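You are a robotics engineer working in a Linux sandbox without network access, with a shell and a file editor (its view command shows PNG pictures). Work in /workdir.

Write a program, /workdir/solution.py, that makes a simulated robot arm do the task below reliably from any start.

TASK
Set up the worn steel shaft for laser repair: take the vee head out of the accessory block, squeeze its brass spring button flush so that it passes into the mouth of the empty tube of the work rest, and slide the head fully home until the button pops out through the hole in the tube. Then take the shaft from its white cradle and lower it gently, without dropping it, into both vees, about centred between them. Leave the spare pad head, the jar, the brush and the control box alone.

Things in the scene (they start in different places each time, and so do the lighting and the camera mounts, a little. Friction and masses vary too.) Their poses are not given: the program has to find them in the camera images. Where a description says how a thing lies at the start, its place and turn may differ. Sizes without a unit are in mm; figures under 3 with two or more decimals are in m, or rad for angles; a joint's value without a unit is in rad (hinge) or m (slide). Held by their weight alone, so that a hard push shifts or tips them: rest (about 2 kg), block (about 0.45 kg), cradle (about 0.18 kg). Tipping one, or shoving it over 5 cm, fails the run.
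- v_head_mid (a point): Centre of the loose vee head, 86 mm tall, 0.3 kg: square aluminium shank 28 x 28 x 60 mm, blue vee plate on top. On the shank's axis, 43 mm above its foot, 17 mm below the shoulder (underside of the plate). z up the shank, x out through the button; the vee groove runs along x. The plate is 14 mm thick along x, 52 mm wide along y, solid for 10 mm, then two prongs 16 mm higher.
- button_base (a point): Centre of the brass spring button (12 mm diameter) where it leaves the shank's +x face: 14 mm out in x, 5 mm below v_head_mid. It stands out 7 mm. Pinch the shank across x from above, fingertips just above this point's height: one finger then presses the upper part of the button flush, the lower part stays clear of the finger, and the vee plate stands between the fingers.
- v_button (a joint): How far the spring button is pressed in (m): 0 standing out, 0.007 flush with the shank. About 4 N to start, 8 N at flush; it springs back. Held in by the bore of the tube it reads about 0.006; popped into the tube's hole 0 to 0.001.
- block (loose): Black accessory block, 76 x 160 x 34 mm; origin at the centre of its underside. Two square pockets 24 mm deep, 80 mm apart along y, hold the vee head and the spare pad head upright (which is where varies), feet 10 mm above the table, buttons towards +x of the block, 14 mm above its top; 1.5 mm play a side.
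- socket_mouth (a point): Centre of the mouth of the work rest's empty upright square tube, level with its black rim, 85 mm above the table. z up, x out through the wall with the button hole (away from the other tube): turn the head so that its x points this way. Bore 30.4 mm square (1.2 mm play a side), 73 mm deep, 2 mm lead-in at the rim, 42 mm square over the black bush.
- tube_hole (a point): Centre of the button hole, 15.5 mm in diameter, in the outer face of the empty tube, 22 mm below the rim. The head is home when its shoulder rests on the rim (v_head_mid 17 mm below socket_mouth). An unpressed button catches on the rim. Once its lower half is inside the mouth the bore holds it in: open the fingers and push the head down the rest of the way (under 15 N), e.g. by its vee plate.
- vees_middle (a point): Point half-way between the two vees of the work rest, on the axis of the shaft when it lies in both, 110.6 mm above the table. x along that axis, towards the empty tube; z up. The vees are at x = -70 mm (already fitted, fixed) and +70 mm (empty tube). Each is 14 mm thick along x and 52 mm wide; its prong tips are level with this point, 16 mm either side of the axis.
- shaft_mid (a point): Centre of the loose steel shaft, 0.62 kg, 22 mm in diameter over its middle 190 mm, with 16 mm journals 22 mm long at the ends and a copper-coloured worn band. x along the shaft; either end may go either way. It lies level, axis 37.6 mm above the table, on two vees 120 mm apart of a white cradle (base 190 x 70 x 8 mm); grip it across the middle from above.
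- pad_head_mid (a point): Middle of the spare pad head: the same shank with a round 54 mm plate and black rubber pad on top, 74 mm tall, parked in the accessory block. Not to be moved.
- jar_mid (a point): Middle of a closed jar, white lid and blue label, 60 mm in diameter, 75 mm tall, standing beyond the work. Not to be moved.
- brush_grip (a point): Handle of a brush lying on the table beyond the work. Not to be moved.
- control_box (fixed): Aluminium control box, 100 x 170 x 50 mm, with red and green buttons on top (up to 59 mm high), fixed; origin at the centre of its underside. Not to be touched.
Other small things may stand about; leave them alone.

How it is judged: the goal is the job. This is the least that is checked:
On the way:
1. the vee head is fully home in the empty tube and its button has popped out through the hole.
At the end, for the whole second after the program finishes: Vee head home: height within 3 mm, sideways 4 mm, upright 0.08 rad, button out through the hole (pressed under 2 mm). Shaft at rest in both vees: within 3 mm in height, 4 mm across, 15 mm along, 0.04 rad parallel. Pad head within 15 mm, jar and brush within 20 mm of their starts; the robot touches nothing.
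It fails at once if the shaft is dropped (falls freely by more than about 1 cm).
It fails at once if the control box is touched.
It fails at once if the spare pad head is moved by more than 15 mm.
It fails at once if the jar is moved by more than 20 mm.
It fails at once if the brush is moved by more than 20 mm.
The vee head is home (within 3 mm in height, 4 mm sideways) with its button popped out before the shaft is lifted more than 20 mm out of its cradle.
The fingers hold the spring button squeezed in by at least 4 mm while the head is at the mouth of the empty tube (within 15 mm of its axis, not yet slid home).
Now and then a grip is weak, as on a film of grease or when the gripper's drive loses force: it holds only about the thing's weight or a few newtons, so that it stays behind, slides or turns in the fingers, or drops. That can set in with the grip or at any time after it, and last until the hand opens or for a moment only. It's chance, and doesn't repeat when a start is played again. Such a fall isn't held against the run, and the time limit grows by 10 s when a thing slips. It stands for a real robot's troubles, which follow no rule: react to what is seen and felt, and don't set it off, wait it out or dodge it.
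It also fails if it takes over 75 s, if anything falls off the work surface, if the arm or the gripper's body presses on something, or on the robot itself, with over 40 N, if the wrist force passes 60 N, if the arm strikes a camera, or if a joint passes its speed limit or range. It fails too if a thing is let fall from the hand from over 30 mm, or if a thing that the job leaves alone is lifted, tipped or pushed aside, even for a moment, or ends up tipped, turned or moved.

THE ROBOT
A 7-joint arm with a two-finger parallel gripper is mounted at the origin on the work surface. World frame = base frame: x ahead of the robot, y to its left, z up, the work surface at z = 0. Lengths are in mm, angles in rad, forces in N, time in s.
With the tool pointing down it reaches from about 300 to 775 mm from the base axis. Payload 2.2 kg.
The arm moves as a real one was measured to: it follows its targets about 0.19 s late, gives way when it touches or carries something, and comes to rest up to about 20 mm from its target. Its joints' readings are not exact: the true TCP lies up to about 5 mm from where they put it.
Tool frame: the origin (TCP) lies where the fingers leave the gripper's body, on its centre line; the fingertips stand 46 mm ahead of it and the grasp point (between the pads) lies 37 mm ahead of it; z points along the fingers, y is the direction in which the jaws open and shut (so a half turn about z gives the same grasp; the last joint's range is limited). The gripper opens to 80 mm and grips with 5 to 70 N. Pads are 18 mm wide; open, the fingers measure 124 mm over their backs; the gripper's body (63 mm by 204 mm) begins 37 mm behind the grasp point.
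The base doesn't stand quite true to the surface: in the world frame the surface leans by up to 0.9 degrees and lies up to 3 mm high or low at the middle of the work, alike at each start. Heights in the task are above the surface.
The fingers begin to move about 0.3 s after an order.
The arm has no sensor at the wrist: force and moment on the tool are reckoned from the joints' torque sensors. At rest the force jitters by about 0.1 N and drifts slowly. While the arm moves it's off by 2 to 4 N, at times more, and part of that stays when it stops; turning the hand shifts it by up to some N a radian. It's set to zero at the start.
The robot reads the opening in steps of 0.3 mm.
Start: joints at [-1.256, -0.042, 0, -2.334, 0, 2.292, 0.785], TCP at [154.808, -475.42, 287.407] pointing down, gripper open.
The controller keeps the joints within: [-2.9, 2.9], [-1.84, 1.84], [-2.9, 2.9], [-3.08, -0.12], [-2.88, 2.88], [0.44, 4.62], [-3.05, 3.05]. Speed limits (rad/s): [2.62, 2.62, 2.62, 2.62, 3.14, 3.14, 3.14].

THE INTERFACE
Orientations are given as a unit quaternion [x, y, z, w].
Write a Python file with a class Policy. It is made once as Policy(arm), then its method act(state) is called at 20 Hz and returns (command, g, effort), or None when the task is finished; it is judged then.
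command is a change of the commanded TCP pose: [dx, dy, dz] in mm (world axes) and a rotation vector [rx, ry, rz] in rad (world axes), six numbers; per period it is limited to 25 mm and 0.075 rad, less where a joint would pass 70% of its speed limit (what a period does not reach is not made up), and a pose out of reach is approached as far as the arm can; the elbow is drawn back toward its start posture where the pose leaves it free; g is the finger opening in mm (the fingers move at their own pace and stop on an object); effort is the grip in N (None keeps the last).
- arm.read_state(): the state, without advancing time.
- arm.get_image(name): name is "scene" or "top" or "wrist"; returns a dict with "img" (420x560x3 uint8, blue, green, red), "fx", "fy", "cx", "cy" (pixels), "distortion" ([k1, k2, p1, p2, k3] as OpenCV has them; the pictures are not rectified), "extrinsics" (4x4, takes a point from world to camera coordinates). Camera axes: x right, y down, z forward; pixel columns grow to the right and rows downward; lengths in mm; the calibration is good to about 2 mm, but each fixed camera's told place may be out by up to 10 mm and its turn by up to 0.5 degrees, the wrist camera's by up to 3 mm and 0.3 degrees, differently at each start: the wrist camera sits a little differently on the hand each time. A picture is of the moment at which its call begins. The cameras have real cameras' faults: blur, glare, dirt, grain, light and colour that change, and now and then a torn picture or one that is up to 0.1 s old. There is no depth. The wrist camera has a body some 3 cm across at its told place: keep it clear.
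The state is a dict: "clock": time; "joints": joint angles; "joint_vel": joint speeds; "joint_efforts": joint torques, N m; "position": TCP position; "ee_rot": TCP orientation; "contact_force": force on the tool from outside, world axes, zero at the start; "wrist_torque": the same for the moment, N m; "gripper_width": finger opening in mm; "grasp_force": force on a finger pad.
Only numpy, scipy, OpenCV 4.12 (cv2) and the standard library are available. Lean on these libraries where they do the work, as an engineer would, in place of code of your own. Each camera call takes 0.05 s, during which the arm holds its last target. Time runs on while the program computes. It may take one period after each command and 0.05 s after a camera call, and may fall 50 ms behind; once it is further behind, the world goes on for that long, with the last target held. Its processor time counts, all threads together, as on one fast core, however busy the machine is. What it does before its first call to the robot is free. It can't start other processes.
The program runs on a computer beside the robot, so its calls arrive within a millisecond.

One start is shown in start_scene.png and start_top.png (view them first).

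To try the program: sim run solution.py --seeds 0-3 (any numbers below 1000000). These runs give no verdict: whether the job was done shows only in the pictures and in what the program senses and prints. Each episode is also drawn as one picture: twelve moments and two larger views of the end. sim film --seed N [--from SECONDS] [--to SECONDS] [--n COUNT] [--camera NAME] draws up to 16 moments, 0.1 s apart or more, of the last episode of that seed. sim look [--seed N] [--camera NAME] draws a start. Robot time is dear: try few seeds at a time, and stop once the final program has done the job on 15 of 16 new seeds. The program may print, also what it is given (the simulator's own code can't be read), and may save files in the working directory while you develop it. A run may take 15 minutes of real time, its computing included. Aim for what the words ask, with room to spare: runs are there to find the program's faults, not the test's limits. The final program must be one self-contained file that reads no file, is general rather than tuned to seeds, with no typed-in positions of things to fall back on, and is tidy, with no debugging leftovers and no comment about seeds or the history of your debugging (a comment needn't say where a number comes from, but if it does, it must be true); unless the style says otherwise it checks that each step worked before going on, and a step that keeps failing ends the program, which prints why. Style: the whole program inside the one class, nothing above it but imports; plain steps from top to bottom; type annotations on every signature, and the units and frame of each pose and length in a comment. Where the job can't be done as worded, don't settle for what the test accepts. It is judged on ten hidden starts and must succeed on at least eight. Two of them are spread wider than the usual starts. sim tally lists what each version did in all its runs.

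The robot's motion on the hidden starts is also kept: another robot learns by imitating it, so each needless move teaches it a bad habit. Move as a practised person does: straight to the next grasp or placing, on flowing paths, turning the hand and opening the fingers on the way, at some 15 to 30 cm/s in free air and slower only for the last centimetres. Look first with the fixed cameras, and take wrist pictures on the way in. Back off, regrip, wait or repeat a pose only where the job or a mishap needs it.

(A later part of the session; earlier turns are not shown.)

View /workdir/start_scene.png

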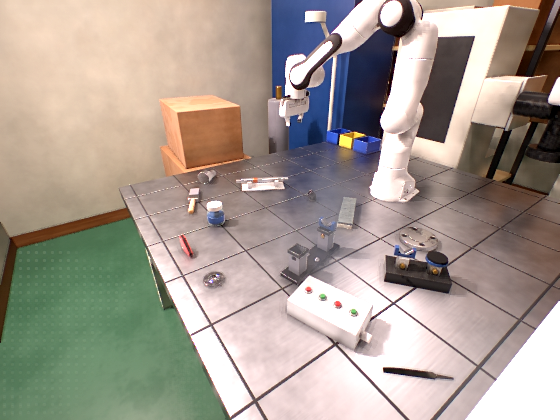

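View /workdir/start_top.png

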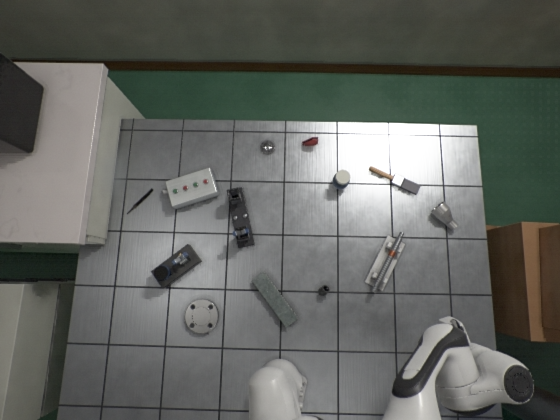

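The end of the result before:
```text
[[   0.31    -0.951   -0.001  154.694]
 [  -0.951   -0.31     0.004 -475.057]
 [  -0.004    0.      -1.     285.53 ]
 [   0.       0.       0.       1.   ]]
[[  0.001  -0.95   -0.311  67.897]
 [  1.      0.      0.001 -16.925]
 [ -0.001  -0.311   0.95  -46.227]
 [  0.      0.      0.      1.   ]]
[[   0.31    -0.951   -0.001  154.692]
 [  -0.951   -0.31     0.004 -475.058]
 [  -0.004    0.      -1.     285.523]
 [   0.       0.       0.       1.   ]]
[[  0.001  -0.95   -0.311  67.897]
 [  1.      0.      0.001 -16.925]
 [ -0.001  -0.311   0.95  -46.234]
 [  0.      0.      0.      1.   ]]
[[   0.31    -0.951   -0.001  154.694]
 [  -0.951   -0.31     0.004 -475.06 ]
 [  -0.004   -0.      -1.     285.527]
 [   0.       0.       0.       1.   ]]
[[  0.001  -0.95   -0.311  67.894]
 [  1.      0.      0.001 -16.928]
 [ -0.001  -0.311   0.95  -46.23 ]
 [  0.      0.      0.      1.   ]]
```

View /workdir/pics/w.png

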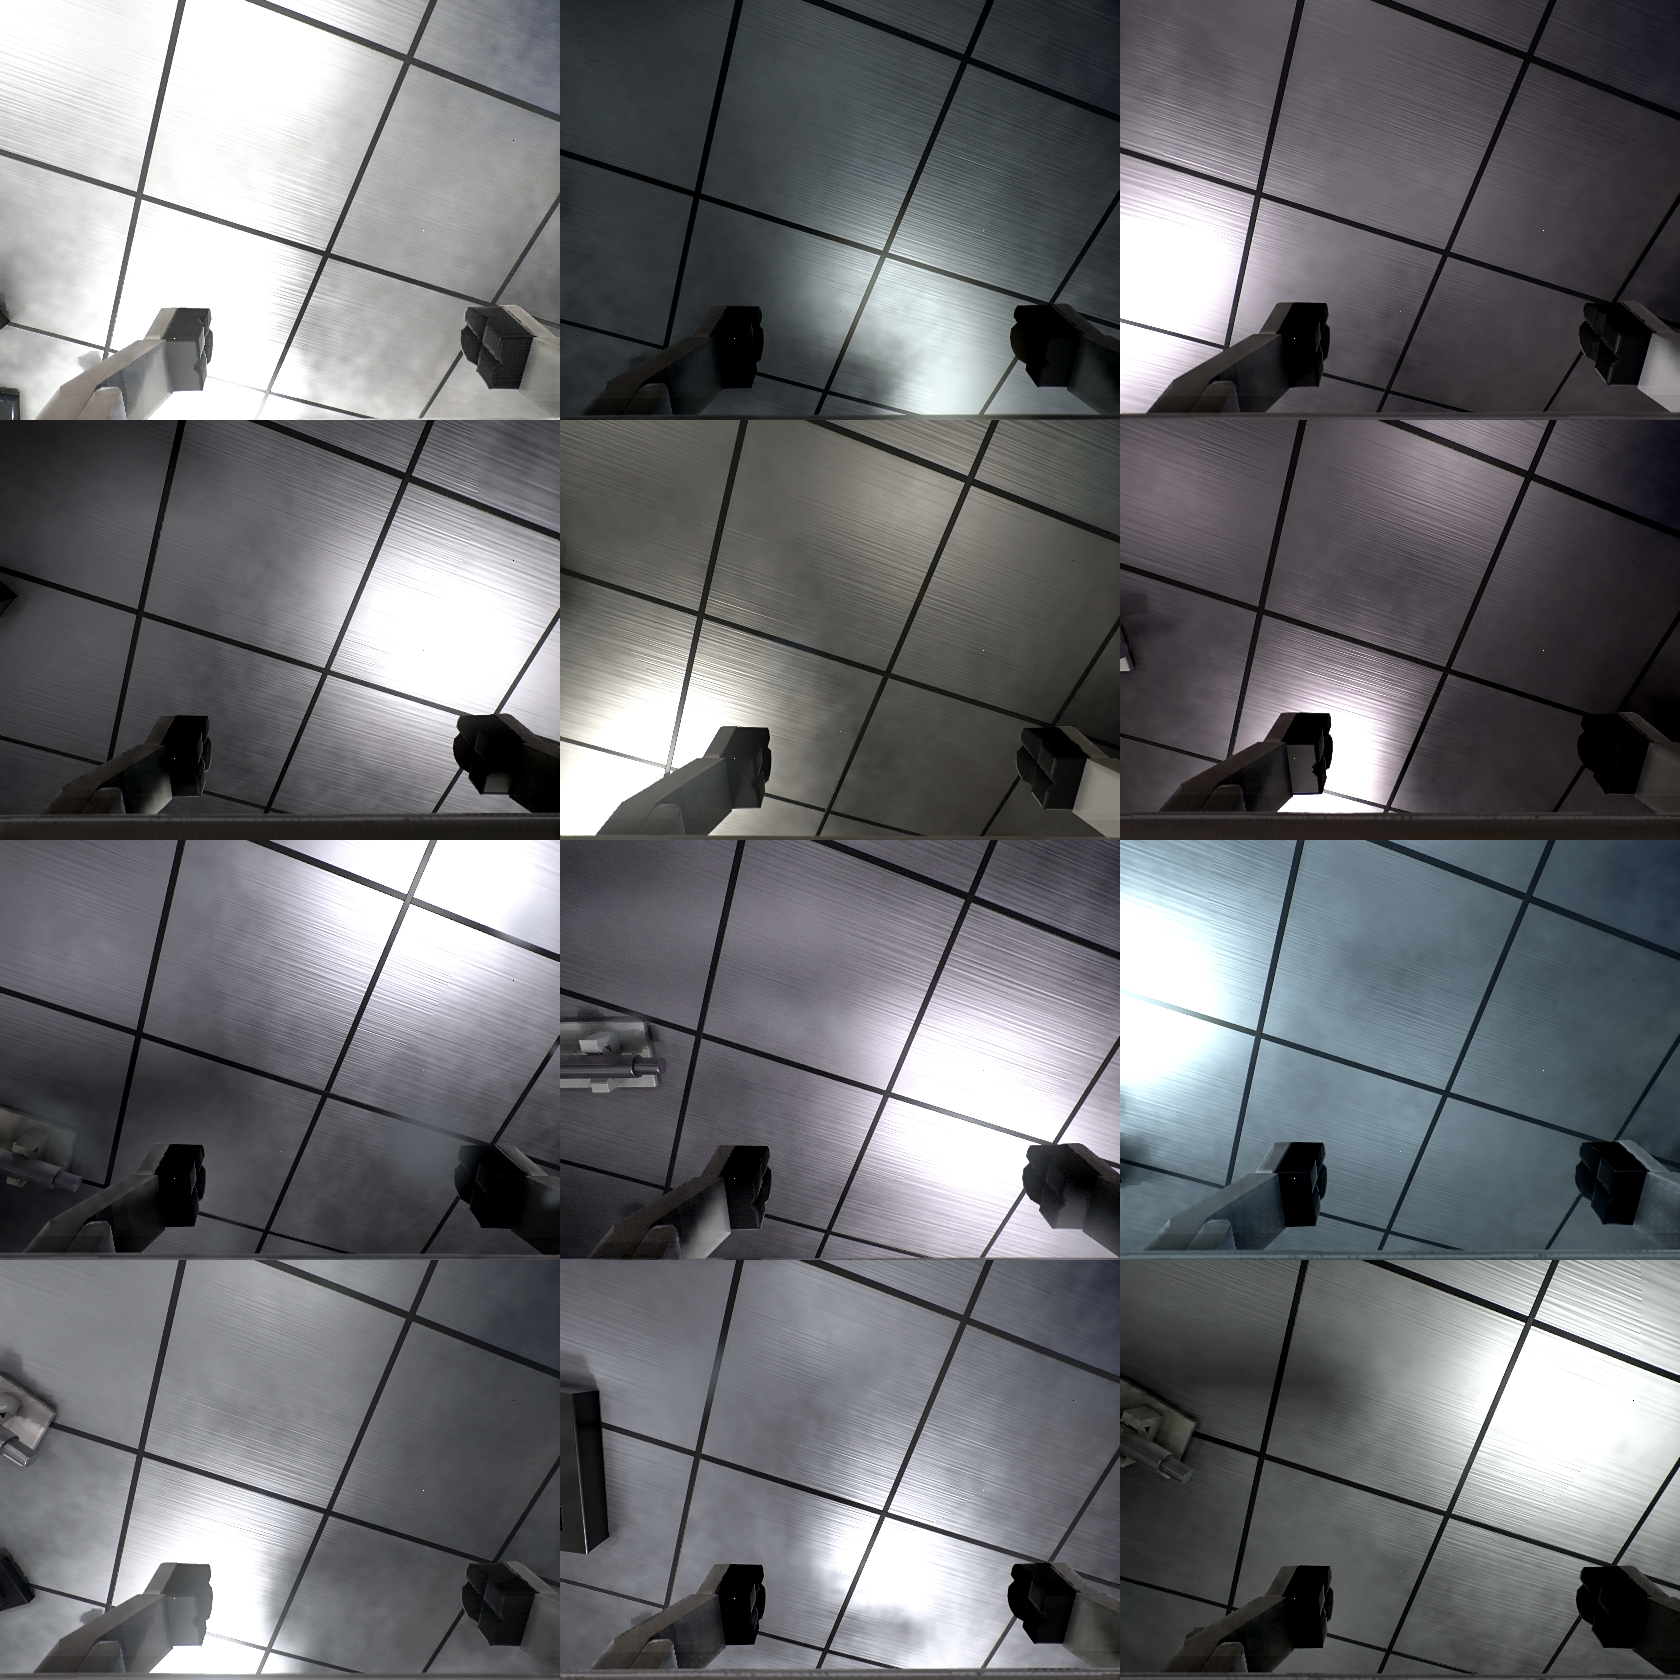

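```bash
cd /workdir; cat > dev/survey.py <<'E'
import numpy as np, cv2, pickle
from scipy.spatial.transform import Rotation as R
def down(yaw): return R.from_euler('z',yaw)*R.from_euler('x',np.pi)
def back(c,u,v,z):
    K=np.array([[c['fx'],0,c['cx']],[0,c['fy'],c['cy']],[0,0,1]])
    n=cv2.undistortPoints(np.array([[[u,v]]],float),K,c['distortion']).ravel()
    T=np.linalg.inv(c['extrinsics']);d=T[:3,:3]@np.r_[n,1];return T[:3,3]+d*(z-T[2,3])/d[2]
class Policy:
    def __init__(s, arm):
        s.arm=arm; s.gen=s.run(); s.log=[]; s.pics=[]; s.g=80
    def act(s, st):
        s.st=st
        r=next(s.gen,None)
        if r is None: pickle.dump((s.log,s.pics),open('/workdir/data/survey.pkl','wb')); return None
        s.log.append((st,s.p.copy(),s.r.as_quat()))
        return r,s.g,40
    def move(s,p,yaw,T,wait=1.2):
        p0=s.p.copy();r0=s.r;dr=(down(yaw)*r0.inv()).as_rotvec();n=int(T*20)
        for i in range(1,n+1):
            u=i/n;u=u*u*(3-2*u)
            pn=p0+(p-p0)*u;rn=R.from_rotvec(dr*u)*r0
            c=np.r_[pn-s.p,(rn*s.r.inv()).as_rotvec()];s.p=pn;s.r=rn
            yield c
        for i in range(int(wait*20)): yield np.zeros(6)
    def snap(s,n):
        st=s.arm.read_state();s.pics.append((n,s.arm.get_image('wrist'),st))
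    def run(s):
        s.p=s.st['position'].copy();s.r=R.from_quat(s.st['ee_rot'])
        c=s.arm.get_image('top');B=lambda u,v,z:back(c,u/4+130-.4,v/4+150-.4,z)
        head=B(850,370,90);pad=B(918,308,84);tube=B(648,255,85);vee=B(670,415,105);a=B(205,338,38);b=B(222,610,38)
        print(head,pad,tube,vee,a,b)
        ang=lambda d:np.arctan2(d[1],d[0])
        at=lambda p,z:np.r_[p[:2],z]
        y=ang(pad-head)
        for z,T in((260,2),(200,.6),(160,.6)):
            yield from s.move(at(head,z),y,T);s.snap('head')
        yield from s.move(at(head,200),y+1.57,1.6);s.snap('head')
        yield from s.move(at(head,190),y+3.1,1.6);s.snap('head')
        y=ang(tube-vee)
        for z,T in((230,1.2),(175,.6)):
            yield from s.move(at(tube,z),y+1.57,T);s.snap('tube')
        yield from s.move(at((tube+vee)/2,220),y,1.6);s.snap('rest')
        yield from s.move(at(tube,200),y-1.57,1.6);s.snap('tube')
        y=ang(a-b)
        for z,T in((230,2),(160,.6),(115,.6)):
            yield from s.move(at((a+b)/2,z),y,T);s.snap('shaft')
        for i in range(10):
            yield from s.move(s.p+[0,0,.5],y,.05,.3)
        for i in range(10):
            yield from s.move(s.p+[.5,0,0],y,.05,.3)
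        for i in range(10):
            yield from s.move(s.p+[0,.5,0],y,.05,.3)
E
sim run dev/survey.py --seeds 0; cat > dev/b.py <<'E'
import pickle,cv2,numpy as np
from scipy.spatial.transform import Rotation as R
np.set_printoptions(precision=2,suppress=True,linewidth=170)
log,pics=pickle.load(open('data/survey.pkl','rb'))
ims=[p[1]['img'] for p in pics]
ims=[(255*(i/255.)**.7).astype('uint8') for i in ims]
cv2.imwrite('pics/w.png',np.vstack([np.hstack(ims[i*3:i*3+3]) for i in range(4)]))
for k,(st,p,q) in enumerate(log):
    if k%6==0 or k<70 and k%2==0: print(f"{st['clock']:.2f}",p,st['position']-p,np.degrees((R.from_quat(st['ee_rot'])*R.from_quat(q).inv()).as_rotvec()),st['contact_force'])
E
python3 dev/b.py; python3 -c "import matplotlib"
```

View /workdir/pics/w.png

```text
seed 0: ran (41.45 s)
  peaks (forces smoothed over 0.04 s; joint_speed as a share of its limit): {'wrist_N': 1.07, 'joint_speed': 0.47}
  printed:
    [ 471.48044849 -209.28875087   90.        ] [ 523.57232273 -269.71399301   84.        ] [570.59863322 -44.25261749  85.        ] [434.92364216 -59.44948702 105.        ] [509.75816138 338.89259354  38.        ] [280.27359811 314.55625467  38.        ]
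seed 0 drawn, picture: /workdir/pics/film_17_0.png
1 run
0.00 [ 155.28 -474.57  285.48] [-0.58 -0.49  0.05] [ 0.    0.   -0.04] [0. 0. 0.]
0.15 [ 159.77 -470.8   285.12] [-5.09 -4.27  0.41] [ 0.    0.   -0.36] [0.01 0.01 0.03]
0.25 [ 168.31 -463.64  284.43] [-13.6  -11.39   1.07] [ 0.01  0.   -0.97] [-0.25 -0.54  0.09]
0.35 [ 180.4  -453.49  283.46] [-24.34 -20.52   1.4 ] [ 0.1   0.04 -1.66] [-2.31 -1.01  0.54]
0.45 [ 195.59 -440.75  282.23] [-33.8  -29.6    0.72] [ 0.34  0.15 -1.99] [-3.34 -1.35 -0.65]
0.55 [ 213.39 -425.82  280.8 ] [-40.63 -37.73  -0.78] [ 0.7   0.33 -2.01] [-2.57 -0.15 -0.81]
0.65 [ 233.33 -409.09  279.19] [-45.08 -44.32  -2.  ] [ 0.93  0.52 -2.17] [-2.43  0.2   0.7 ]
0.75 [ 254.93 -390.97  277.45] [-47.91 -48.98  -2.37] [ 0.99  0.69 -2.34] [-2.55  0.13 -0.52]
0.85 [ 277.72 -371.85  275.62] [-49.77 -51.79  -1.96] [ 0.97  0.77 -2.51] [-0.66 -0.77 -0.2 ]
0.95 [ 301.22 -352.13  273.72] [-51.03 -53.09  -1.21] [ 0.92  0.8  -2.65] [-3.2  -0.42 -0.33]
1.05 [ 324.96 -332.21  271.81] [-51.78 -53.2   -0.45] [ 0.84  0.81 -2.72] [-2.05 -0.54 -2.14]
1.15 [ 348.46 -312.5   269.91] [-51.92 -52.3    0.12] [ 0.74  0.83 -2.73] [-2.54 -0.99 -0.8 ]
1.25 [ 371.25 -293.38  268.08] [-51.44 -50.39   0.69] [ 0.6   0.84 -2.66] [-2.85 -1.85  0.53]
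1.35 [ 392.85 -275.26  266.34] [-50.89 -47.12   2.22] [ 0.35  0.83 -2.52] [-3.33 -1.2  -1.32]
1.45 [ 412.79 -258.53  264.73] [-50.43 -42.18   3.76] [ 0.05  0.73 -2.34] [-3.57 -0.78 -1.6 ]
1.55 [ 430.59 -243.6   263.3 ] [-49.73 -35.88   4.11] [-0.14  0.59 -2.11] [-3.26  0.86 -1.62]
1.65 [ 445.77 -230.86  262.07] [-47.15 -29.45   4.06] [-0.15  0.43 -1.83] [-2.18  2.06 -3.47]
1.75 [ 457.87 -220.71  261.1 ] [-42.23 -23.22   3.9 ] [ 0.03  0.23 -1.51] [-4.7   1.31 -2.78]
1.85 [ 466.4  -213.55  260.41] [-35.31 -16.87   3.44] [ 0.25  0.07 -1.09] [-2.75 -0.42 -0.8 ]
1.95 [ 470.9  -209.78  260.05] [-26.79 -10.29   2.48] [ 0.35 -0.   -0.52] [-3.12  2.02 -1.72]
2.05 [ 471.48 -209.29  260.  ] [-17.28  -3.27   1.1 ] [ 0.43 -0.04  0.12] [-2.85 -0.52 -0.96]
2.15 [ 471.48 -209.29  260.  ] [-10.47   1.6   -0.22] [ 0.53 -0.06  0.56] [-4.28  1.59 -1.35]
2.25 [ 471.48 -209.29  260.  ] [-7.14  3.65 -1.15] [ 0.63 -0.07  0.77] [-5.84  0.47 -0.44]
2.35 [ 471.48 -209.29  260.  ] [-6.32  3.36 -1.52] [ 0.68 -0.08  0.77] [-4.69 -0.17 -1.73]
2.45 [ 471.48 -209.29  260.  ] [-6.47  2.38 -1.52] [ 0.67 -0.08  0.66] [-4.88  1.03 -0.92]
2.55 [ 471.48 -209.29  260.  ] [-6.62  1.76 -1.44] [ 0.64 -0.09  0.59] [-3.75  0.1  -1.39]
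2.65 [ 471.48 -209.29  260.  ] [-6.64  1.61 -1.44] [ 0.63 -0.08  0.58] [-2.84  0.42 -1.33]
2.75 [ 471.48 -209.29  260.  ] [-6.59  1.71 -1.46] [ 0.61 -0.07  0.59] [-3.68  0.15 -1.28]
2.85 [ 471.48 -209.29  260.  ] [-6.54  1.8  -1.5 ] [ 0.6  -0.06  0.61] [-3.73 -0.14 -1.32]
2.95 [ 471.48 -209.29  260.  ] [-6.51  1.83 -1.51] [ 0.58 -0.05  0.61] [-3.19  0.26 -1.07]
3.05 [ 471.48 -209.29  260.  ] [-6.5   1.8  -1.51] [ 0.57 -0.05  0.61] [-2.51  0.45 -1.55]
3.15 [ 471.48 -209.29  260.  ] [-6.52  1.76 -1.54] [ 0.55 -0.04  0.61] [-2.4   0.03 -2.01]
3.25 [ 471.48 -209.29  258.82] [-6.52  1.73 -0.37] [ 0.54 -0.03  0.61] [-2.32 -0.07 -1.09]
3.40 [ 471.48 -209.29  250.62] [-6.51  1.72  7.8 ] [ 0.52 -0.02  0.61] [-2.98  0.16 -1.04]
3.50 [ 471.48 -209.29  237.43] [-6.55  1.78 20.51] [0.55 0.02 0.62] [-4.43  1.72  0.18]
3.70 [ 471.48 -209.29  209.38] [-4.25  0.85 37.5 ] [ 0.61 -0.1   0.71] [-3.49  0.79  0.46]
4.00 [ 471.48 -209.29  200.  ] [-2.85 -0.35  5.57] [0.94 0.23 0.73] [-4.65  2.17 -0.51]
4.30 [ 471.48 -209.29  200.  ] [-2.44 -0.34 -3.23] [1.02 0.37 0.75] [-2.26  0.66 -0.72]
4.60 [ 471.48 -209.29  200.  ] [-2.31 -0.27 -3.35] [0.88 0.4  0.8 ] [-3.62  0.26 -0.65]
4.90 [ 471.48 -209.29  200.  ] [-2.39 -0.47 -3.48] [0.76 0.46 0.81] [-4.35  0.48 -0.97]
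5.25 [ 471.48 -209.29  193.75] [-2.43 -0.58  2.64] [0.65 0.51 0.83] [-5.24 -0.64 -0.27]
5.55 [ 471.48 -209.29  166.25] [-1.7  -0.97 25.26] [0.49 0.22 0.82] [-3.6   2.11  1.5 ]
5.85 [ 471.48 -209.29  160.  ] [-2.54 -0.44  4.52] [0.76 0.3  0.75] [-3.11  1.5  -1.  ]
6.15 [ 471.48 -209.29  160.  ] [-2.8  -0.37 -1.83] [0.76 0.41 0.75] [-3.44  2.25 -1.  ]
6.45 [ 471.48 -209.29  160.  ] [-2.74 -0.39 -1.85] [0.66 0.43 0.79] [-3.22  1.82 -0.75]
6.75 [ 471.48 -209.29  160.  ] [-2.78 -0.5  -1.9 ] [0.58 0.47 0.8 ] [-3.53  2.44 -0.31]
7.10 [ 471.48 -209.29  160.99] [-2.81 -0.57 -2.93] [ 0.48  0.52 -1.4 ] [-4.68  2.52 -0.74]
7.40 [ 471.48 -209.29  167.71] [-2.32  0.53 -9.66] [  0.42   0.57 -13.43] [-3.87 -0.85 -0.14]
7.70 [ 471.48 -209.29  178.13] [ -0.51   1.89 -17.06] [  0.35   0.25 -20.33] [-6.05 -0.19 -2.52]
8.00 [ 471.48 -209.29  189.07] [  2.48   1.39 -17.63] [  0.37  -0.81 -21.28] [-9.19 -1.66 -0.86]
8.30 [ 471.48 -209.29  197.38] [  2.21   1.03 -15.3 ] [  0.48  -0.96 -16.42] [-9.49 -4.93 -2.07]
8.60 [ 471.48 -209.29  200.  ] [  1.72   1.25 -10.3 ] [ 0.36 -0.95 -5.94] [-8.52 -9.48 -2.85]
8.90 [ 471.48 -209.29  200.  ] [ 1.5   1.24 -8.53] [ 0.3  -0.92 -1.63] [-9.58 -7.6  -2.28]
9.20 [ 471.48 -209.29  200.  ] [ 1.46  1.25 -8.55] [ 0.3  -0.91 -1.27] [-10.4   -9.18  -1.46]
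9.50 [ 471.48 -209.29  200.  ] [ 0.97  0.18 -8.62] [ 0.24 -0.88 -1.23] [-8.91 -8.37 -2.87]
9.80 [ 471.48 -209.29  199.97] [ 0.87  0.09 -8.78] [ 0.13 -0.81 -1.42] [-9.27 -9.72 -1.69]
10.15 [ 471.48 -209.29  198.77] [ 0.86  0.13 -7.69] [ 0.1  -0.76 -9.96] [-7.39 -7.53 -0.08]
10.45 [ 471.48 -209.29  196.39] [ 0.86  0.13 -5.31] [  0.16  -0.75 -18.07] [-8.74 -7.76 -1.96]
10.75 [ 471.48 -209.29  193.61] [ 0.76  0.26 -2.6 ] [  0.19  -0.7  -20.94] [ -8.24 -12.56  -1.56]
11.05 [ 471.48 -209.29  191.23] [ 1.07  1.57 -0.19] [  0.34  -0.66 -18.18] [ -4.19 -14.    -1.19]
11.35 [ 471.48 -209.29  190.03] [ 0.7   1.58 -0.07] [ 0.41 -0.59 -9.75] [ -3.46 -12.37  -0.94]
11.65 [ 471.48 -209.29  190.  ] [ 0.38  1.71 -1.26] [ 0.42 -0.49 -2.21] [ -1.23 -13.99   0.41]
11.95 [ 471.48 -209.29  190.  ] [ 0.38  1.71 -1.27] [ 0.42 -0.49 -1.44] [  1.34 -14.21  -1.27]
12.25 [ 471.48 -209.29  190.  ] [ 0.07  1.04 -1.32] [ 0.39 -0.47 -1.34] [ -0.56 -13.11  -0.89]
12.55 [ 471.48 -209.29  190.  ] [-0.19  0.57 -1.48] [ 0.27 -0.4  -1.28] [ -0.51 -12.84  -0.21]
12.90 [ 482.59 -190.78  194.48] [-11.12 -17.42  -6.13] [ 0.15 -0.34  2.44] [ -0.73 -14.12  -0.34]
13.20 [ 514.86 -137.06  207.51] [-30.82 -46.54 -16.78] [ 0.09 -0.37  9.32] [ -2.7  -16.58  -1.86]
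13.50 [550.22 -78.18 221.78] [-32.6  -46.28 -14.69] [ 0.02 -0.62 10.27] [ -2.34 -13.83   0.16]
13.80 [570.1  -45.09 229.8 ] [-21.11 -22.24  -5.79] [ 0.17 -0.93  6.18] [ -3.25 -14.4   -0.14]
14.10 [570.6  -44.25 230.  ] [-5.92  1.22 -1.77] [ 0.4  -0.9   1.67] [ -5.55 -13.99  -0.01]
14.40 [570.6  -44.25 230.  ] [-5.01 -1.83 -3.04] [ 0.35 -0.8   1.1 ] [ -4.56 -14.75  -0.38]
14.70 [570.6  -44.25 230.  ] [-4.88 -1.82 -3.03] [ 0.2  -0.78  1.13] [ -4.83 -14.1   -1.67]
15.00 [570.6  -44.25 230.  ] [-4.84 -1.94 -3.09] [ 0.07 -0.77  1.15] [ -5.06 -13.71  -1.65]
15.35 [570.6  -44.25 209.31] [-4.92 -2.09 17.07] [-0.06 -0.7   1.16] [ -5.39 -14.29  -0.85]
15.65 [570.6  -44.25 176.08] [-6.24 -1.76 28.11] [0.14 0.5  1.16] [ -4.84 -13.98  -0.39]
15.95 [570.6  -44.25 175.  ] [-5.98 -1.8  -2.75] [0.37 1.03 1.1 ] [ -4.92 -13.    -0.44]
16.25 [570.6  -44.25 175.  ] [-5.45 -1.79 -3.88] [0.26 0.97 1.13] [ -5.21 -13.38   0.59]
16.55 [570.6  -44.25 175.  ] [-5.41 -1.86 -3.89] [0.17 0.97 1.14] [ -4.99 -12.66  -0.  ]
16.85 [570.6  -44.25 175.  ] [-5.41 -1.84 -3.93] [0.14 0.97 1.07] [ -5.27 -12.49  -0.5 ]
17.20 [566.15 -44.75 177.95] [-0.95 -1.38 -6.91] [0.23 0.96 6.66] [ -5.11 -13.26  -0.94]
17.50 [552.06 -46.33 187.3 ] [ 13.12  -1.64 -15.58] [ 0.36  0.87 16.48] [ -5.99 -14.08  -2.23]
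17.80 [533.5  -48.41 199.61] [ 23.01  -1.63 -19.18] [ 0.12  0.65 21.28] [ -7.44 -10.87  -1.78]
18.10 [515.84 -50.39 211.32] [ 22.82  -1.94 -17.17] [-0.26  0.42 20.3 ] [-9.38 -9.45 -1.33]
18.40 [504.44 -51.66 218.89] [ 17.07  -2.45 -12.9 ] [-0.36  0.08 13.38] [-8.42 -6.41 -1.93]
18.70 [502.76 -51.85 220.  ] [ 8.   -2.7  -7.12] [-0.2  -0.21  3.15] [-8.58 -5.72 -2.35]
19.00 [502.76 -51.85 220.  ] [ 5.78 -2.41 -6.39] [-0.15 -0.2   1.3 ] [-7.12 -6.23 -1.6 ]
19.30 [502.76 -51.85 220.  ] [ 5.68 -2.4  -6.47] [-0.15 -0.19  1.16] [-6.86 -4.81 -1.55]
19.60 [502.76 -51.85 220.  ] [ 5.69 -2.26 -6.48] [-0.14 -0.19  1.13] [-6.3  -4.11 -1.44]
19.95 [504.44 -51.66 219.51] [ 4.07 -1.73 -6.05] [-0.09 -0.19  3.35] [-8.17 -4.38 -0.3 ]
20.25 [515.84 -50.39 216.14] [-7.29 -2.59 -2.71] [-0.08 -0.18 13.48] [-7.97 -3.59 -2.06]
20.55 [533.5  -48.41 210.94] [-21.15  -3.92   3.78] [-0.19 -0.45 20.05] [-7.03 -2.63 -1.59]
20.85 [552.06 -46.33 205.47] [-23.21  -4.35   5.17] [-0.52 -0.65 21.14] [-5.87  0.34  0.25]
21.15 [566.15 -44.75 201.31] [-18.41  -2.8    2.13] [-0.72 -0.81 16.39] [-2.9   0.15  0.44]
21.45 [570.6  -44.25 200.  ] [-9.53 -2.2  -1.3 ] [-0.69 -0.76  5.99] [-2.71  1.75 -1.71]
21.75 [570.6  -44.25 200.  ] [-5.39 -2.16 -2.81] [-0.72 -0.7   1.71] [ 0.46  2.57 -1.07]
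22.05 [570.6  -44.25 200.  ] [-5.21 -2.15 -2.63] [-0.72 -0.7   1.33] [-0.65  1.29  0.45]
22.35 [570.6  -44.25 200.  ] [-5.16 -1.44 -2.65] [-0.69 -0.71  1.24] [ 0.01  1.1  -0.05]
22.65 [570.27 -43.57 200.06] [-4.77 -1.23 -2.88] [-0.53 -0.7   1.01] [ 0.41 -0.29 -1.01]
23.00 [556.35 -14.15 202.43] [  9.43 -26.35  -5.54] [-0.22 -0.71 -5.73] [-0.2  -3.45  1.64]
23.30 [527.02  47.83 207.45] [ 32.39 -50.99 -13.86] [  0.     0.02 -13.52] [ 1.91 -0.77  0.11]
23.60 [489.39 127.34 213.88] [ 40.34 -60.66 -14.64] [  0.14   0.87 -17.04] [-2.11 -0.85 -2.8 ]
23.90 [450.57 209.34 220.51] [ 37.6  -58.1  -12.01] [  0.16   1.09 -17.42] [-5.04  0.69 -1.28]
24.20 [417.68 278.83 226.13] [ 29.16 -46.95 -10.12] [  0.33   0.76 -14.89] [-6.37 -1.66 -1.19]
24.50 [397.83 320.78 229.52] [ 12.89 -27.9   -9.93] [ 0.46  0.42 -9.42] [-9.13 -2.59 -2.12]
24.80 [395.02 326.72 230.  ] [-2.23 -3.01 -6.02] [ 0.77 -0.15 -2.61] [-8.44 -2.53 -0.08]
25.10 [395.02 326.72 230.  ] [-3.2  -0.69 -5.43] [ 0.78 -0.26 -1.41] [-9.21 -3.85 -1.8 ]
25.40 [395.02 326.72 230.  ] [-2.52 -1.52 -5.66] [ 0.66 -0.33 -1.31] [-8.68 -4.04 -1.28]
25.70 [395.02 326.72 230.  ] [-2.51 -1.42 -5.78] [ 0.57 -0.4  -1.25] [-9.18 -4.24  0.46]
26.05 [395.02 326.72 219.06] [-2.3  -1.56  5.05] [ 0.47 -0.47 -1.2 ] [-9.15 -3.65  1.91]
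26.35 [395.02 326.72 170.94] [-3.05 -1.87 42.81] [ 0.13  0.07 -1.17] [-8.13 -4.54  0.65]
26.65 [395.02 326.72 160.  ] [-2.66 -2.65  7.27] [-0.03  0.74 -0.74] [-9.35 -3.26 -0.85]
26.95 [395.02 326.72 160.  ] [-3.16 -2.92 -3.97] [-0.16  0.91 -0.7 ] [-9.44 -4.2  -0.17]
27.25 [395.02 326.72 160.  ] [-3.16 -2.72 -4.06] [-0.25  0.77 -0.63] [-7.84 -3.25 -0.71]
27.55 [395.02 326.72 160.  ] [-3.   -2.92 -4.2 ] [-0.37  0.67 -0.61] [-8.32 -3.09  0.05]
27.90 [395.02 326.72 152.97] [-2.9  -3.03  2.72] [-0.49  0.58 -0.57] [-9.8  -3.01 -0.19]
28.20 [395.02 326.72 122.03] [-2.11 -2.44 28.37] [-0.29  0.28 -0.57] [-9.48 -3.87 -0.62]
28.50 [395.02 326.72 115.  ] [-4.   -3.78  5.13] [-0.25  0.57 -0.63] [-9.04 -3.82  0.46]
28.80 [395.02 326.72 115.  ] [-4.53 -4.35 -1.87] [-0.35  0.62 -0.62] [-8.32 -1.37  0.06]
29.10 [395.02 326.72 115.  ] [-4.16 -4.02 -1.58] [-0.39  0.51 -0.58] [-9.51 -3.93  0.15]
29.40 [395.02 326.72 115.  ] [-4.1  -4.14 -1.64] [-0.47  0.46 -0.55] [-9.33 -4.02 -0.59]
29.75 [395.02 326.72 115.5 ] [-4.03 -4.2  -2.16] [-0.54  0.4  -0.52] [-8.9  -3.54 -1.29]
30.05 [395.02 326.72 116.  ] [-3.84 -4.14 -2.57] [-0.58  0.34 -0.5 ] [-9.09 -3.3  -0.76]
30.35 [395.02 326.72 116.5 ] [-3.65 -4.06 -2.95] [-0.62  0.29 -0.48] [-8.4  -3.17 -0.75]
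30.65 [395.02 326.72 116.5 ] [-3.47 -4.01 -2.85] [-0.65  0.23 -0.46] [-8.29 -3.43 -0.29]
30.95 [395.02 326.72 117.  ] [-3.31 -3.95 -3.25] [-0.68  0.19 -0.45] [-9.21 -3.72  0.91]
31.25 [395.02 326.72 117.5 ] [-3.17 -3.89 -3.67] [-0.7   0.14 -0.43] [-8.02 -4.12 -0.26]
31.55 [395.02 326.72 118.  ] [-3.05 -3.8  -4.08] [-0.71  0.11 -0.45] [-8.64 -4.37 -0.08]
31.85 [395.02 326.72 118.5 ] [-2.95 -3.67 -4.48] [-0.71  0.1  -0.5 ] [-8.47 -4.07  0.35]
32.15 [395.02 326.72 119.  ] [-2.83 -3.52 -4.87] [-0.7   0.08 -0.53] [-8.2  -4.32  0.36]
32.45 [395.02 326.72 119.5 ] [-2.71 -3.38 -5.25] [-0.69  0.06 -0.57] [-8.55 -3.54 -0.5 ]
32.75 [395.02 326.72 119.5 ] [-2.59 -3.24 -5.13] [-0.68  0.04 -0.6 ] [-8.97 -4.18  1.02]
33.05 [395.02 326.72 120.  ] [-2.49 -3.12 -5.54] [-0.67  0.02 -0.63] [-10.07  -3.86   1.62]
33.35 [395.52 326.72 120.  ] [-2.78 -3.06 -5.41] [-0.66  0.   -0.67] [-8.64 -3.43  0.82]
33.65 [396.02 326.72 120.  ] [-2.93 -3.1  -5.24] [-0.65 -0.03 -0.71] [-9.52 -2.83 -0.33]
33.95 [396.52 326.72 120.  ] [-3.06 -3.14 -5.07] [-0.64 -0.05 -0.74] [-9.94 -3.71  0.48]
34.25 [397.02 326.72 120.  ] [-3.12 -3.18 -4.88] [-0.61 -0.08 -0.74] [-9.78 -3.73  0.21]
34.55 [397.52 326.72 120.  ] [-3.21 -3.21 -4.68] [-0.59 -0.11 -0.73] [-9.53 -4.56  0.89]
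34.85 [397.52 326.72 120.  ] [-2.83 -3.24 -4.48] [-0.57 -0.13 -0.73] [-9.14 -4.63  0.42]
35.15 [398.02 326.72 120.  ] [-2.97 -3.29 -4.33] [-0.55 -0.15 -0.74] [-8.6  -4.26 -1.64]
35.45 [398.52 326.72 120.  ] [-3.13 -3.33 -4.16] [-0.53 -0.17 -0.73] [-9.82 -4.44 -1.59]
35.75 [399.02 326.72 120.  ] [-3.3  -3.36 -4.01] [-0.52 -0.19 -0.73] [-10.07  -5.48  -1.48]
36.05 [399.52 326.72 120.  ] [-3.41 -3.4  -3.82] [-0.5  -0.22 -0.74] [-10.83  -5.52   0.31]
36.35 [400.02 326.72 120.  ] [-3.5  -3.43 -3.63] [-0.48 -0.25 -0.73] [-9.94 -4.21 -0.67]
36.65 [400.02 327.22 120.  ] [-3.11 -3.97 -3.44] [-0.46 -0.27 -0.74] [-10.73  -3.39  -0.69]
36.95 [400.02 327.22 120.  ] [-3.07 -3.63 -3.28] [-0.44 -0.29 -0.71] [-9.05 -2.82  0.12]
37.25 [400.02 327.72 120.  ] [-3.11 -3.76 -3.15] [-0.42 -0.31 -0.69] [-8.99 -4.99 -0.22]
37.55 [400.02 328.22 120.  ] [-3.14 -3.93 -3.02] [-0.4  -0.32 -0.67] [-8.66 -5.57 -0.27]
37.85 [400.02 328.72 120.  ] [-3.18 -4.07 -2.88] [-0.38 -0.34 -0.64] [-9.39 -6.28  0.08]
38.15 [400.02 329.22 120.  ] [-3.21 -4.19 -2.74] [-0.36 -0.36 -0.62] [-9.6  -5.64 -0.95]
38.45 [400.02 329.72 120.  ] [-3.22 -4.28 -2.57] [-0.34 -0.38 -0.59] [-7.77 -5.42 -0.86]
38.75 [400.02 330.22 120.  ] [-3.25 -4.36 -2.4 ] [-0.32 -0.4  -0.57] [-7.75 -4.46 -1.59]
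39.05 [400.02 330.22 120.  ] [-3.27 -3.99 -2.25] [-0.3  -0.42 -0.54] [-8.38 -3.44 -0.81]
39.35 [400.02 330.72 120.  ] [-3.29 -4.14 -2.12] [-0.28 -0.43 -0.52] [-9.15 -2.33 -1.39]
39.65 [400.02 331.22 120.  ] [-3.31 -4.3  -1.98] [-0.27 -0.45 -0.49] [-9.29 -2.67 -0.17]
39.95 [400.02 331.72 120.  ] [-3.34 -4.47 -1.85] [-0.25 -0.46 -0.47] [-8.66 -2.53 -0.23]
Traceback (most recent call last):
  File "<string>", line 1, in <module>
    import matplotlib
ModuleNotFoundError: No module named 'matplotlib'
```

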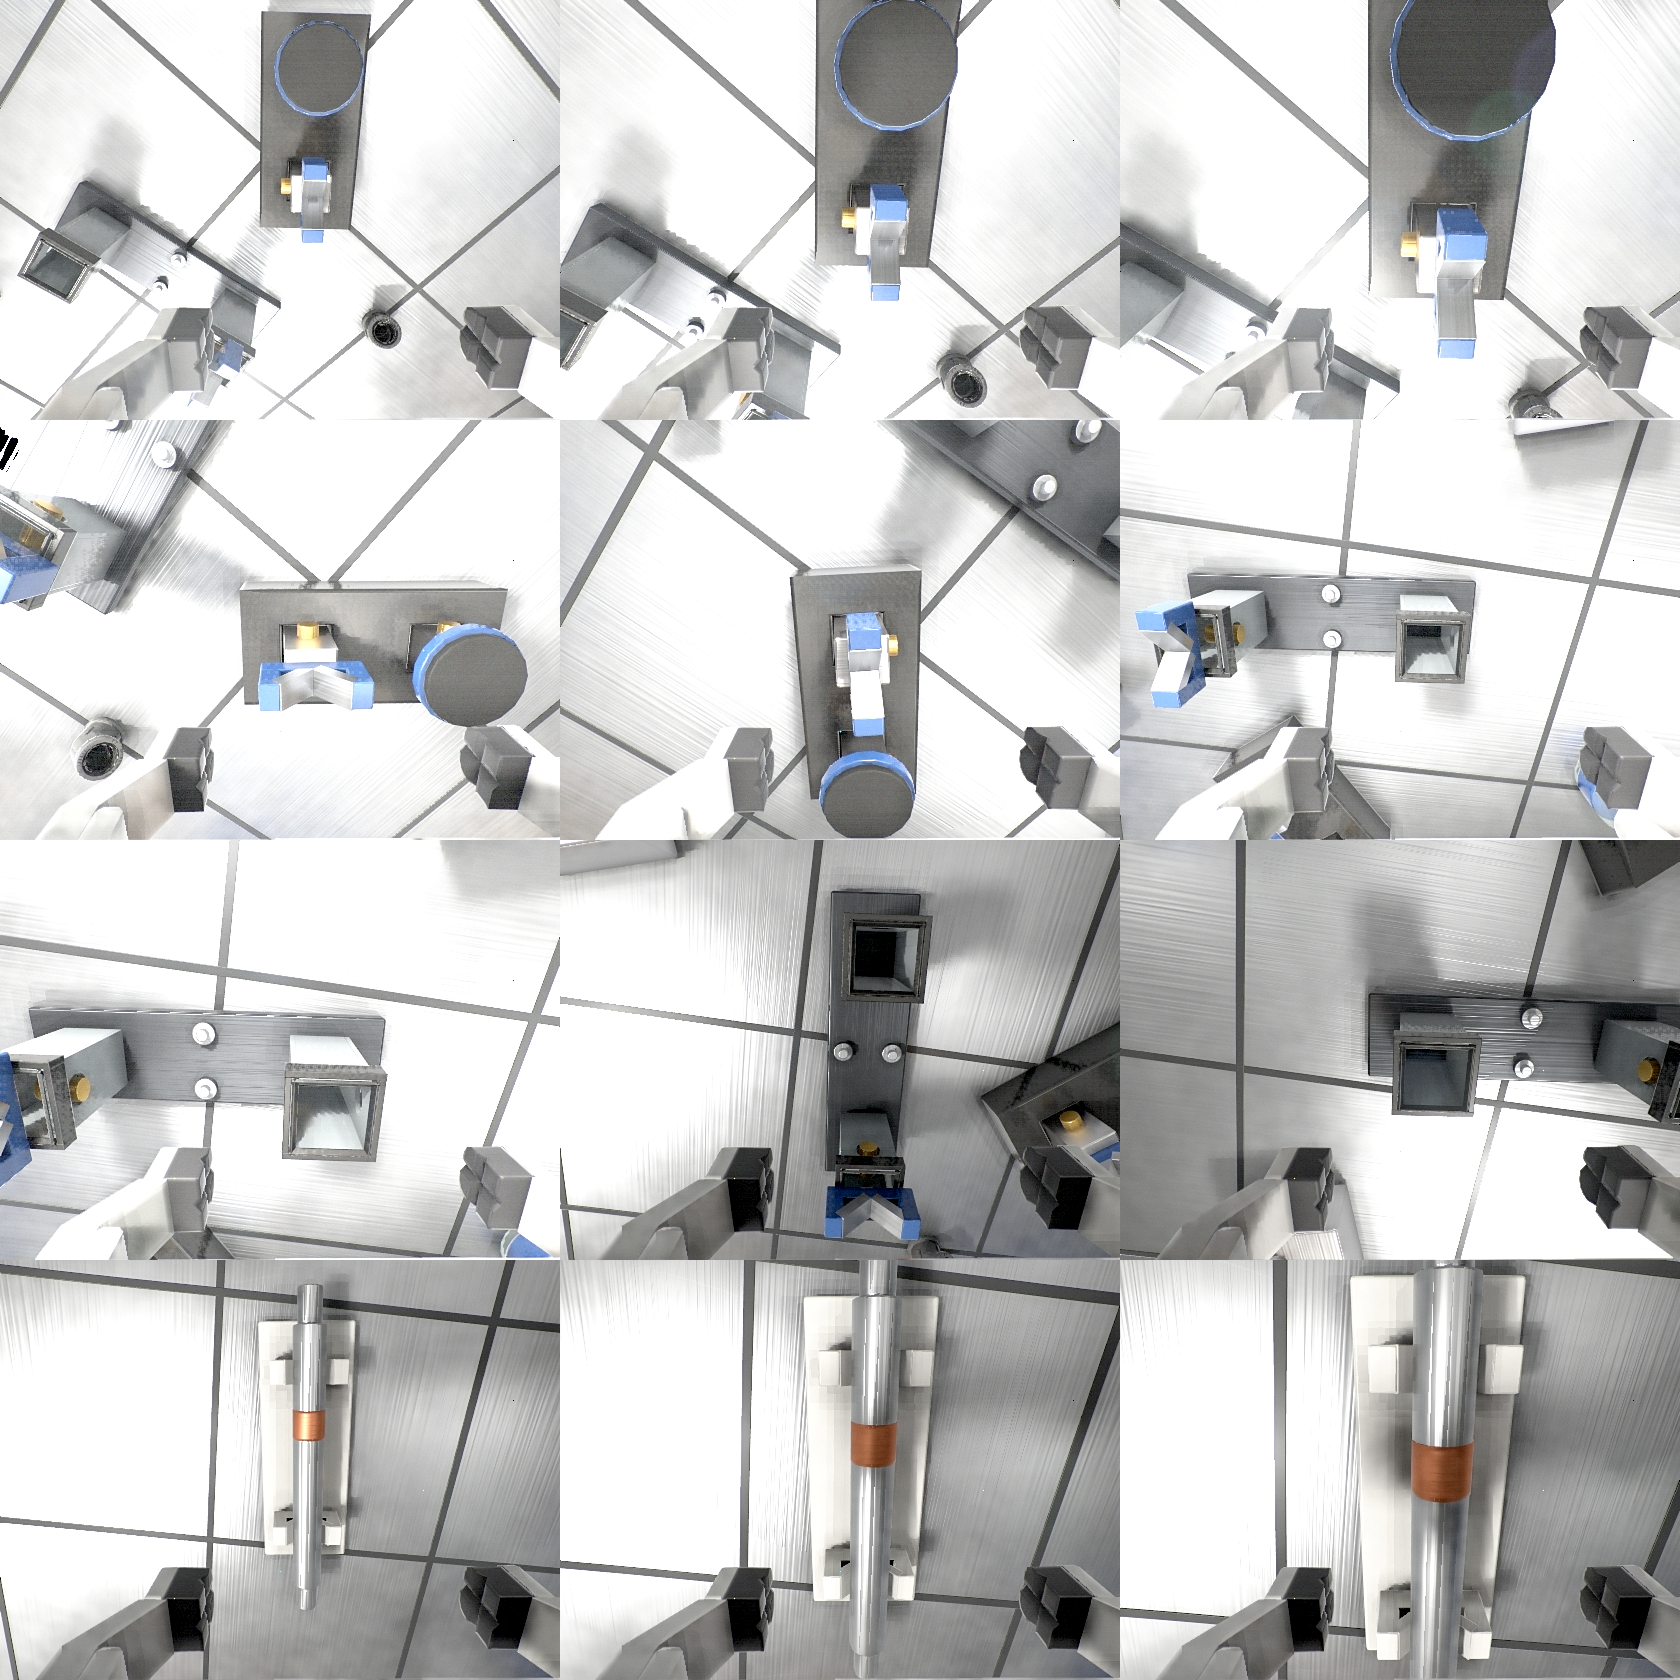

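```bash
cd /workdir; cat > dev/c.py <<'E'
import pickle,cv2,numpy as np
log,pics=pickle.load(open('data/survey.pkl','rb'))
def z(k,x,y,w=140,h=140,f=5): return cv2.resize((255*(pics[k][1]['img'][y:y+h,x:x+w]/255.)**.8).astype('uint8'),None,fx=f,fy=f,interpolation=cv2.INTER_CUBIC)
cv2.imwrite('pics/z.png',np.vstack([np.hstack([z(6,265,185),z(7,255,50),z(3,245,170)]),np.hstack([z(5,0,160),z(0,100,280),z(0,420,280)])]))
E
python3 dev/c.py
```

View /workdir/pics/z.png

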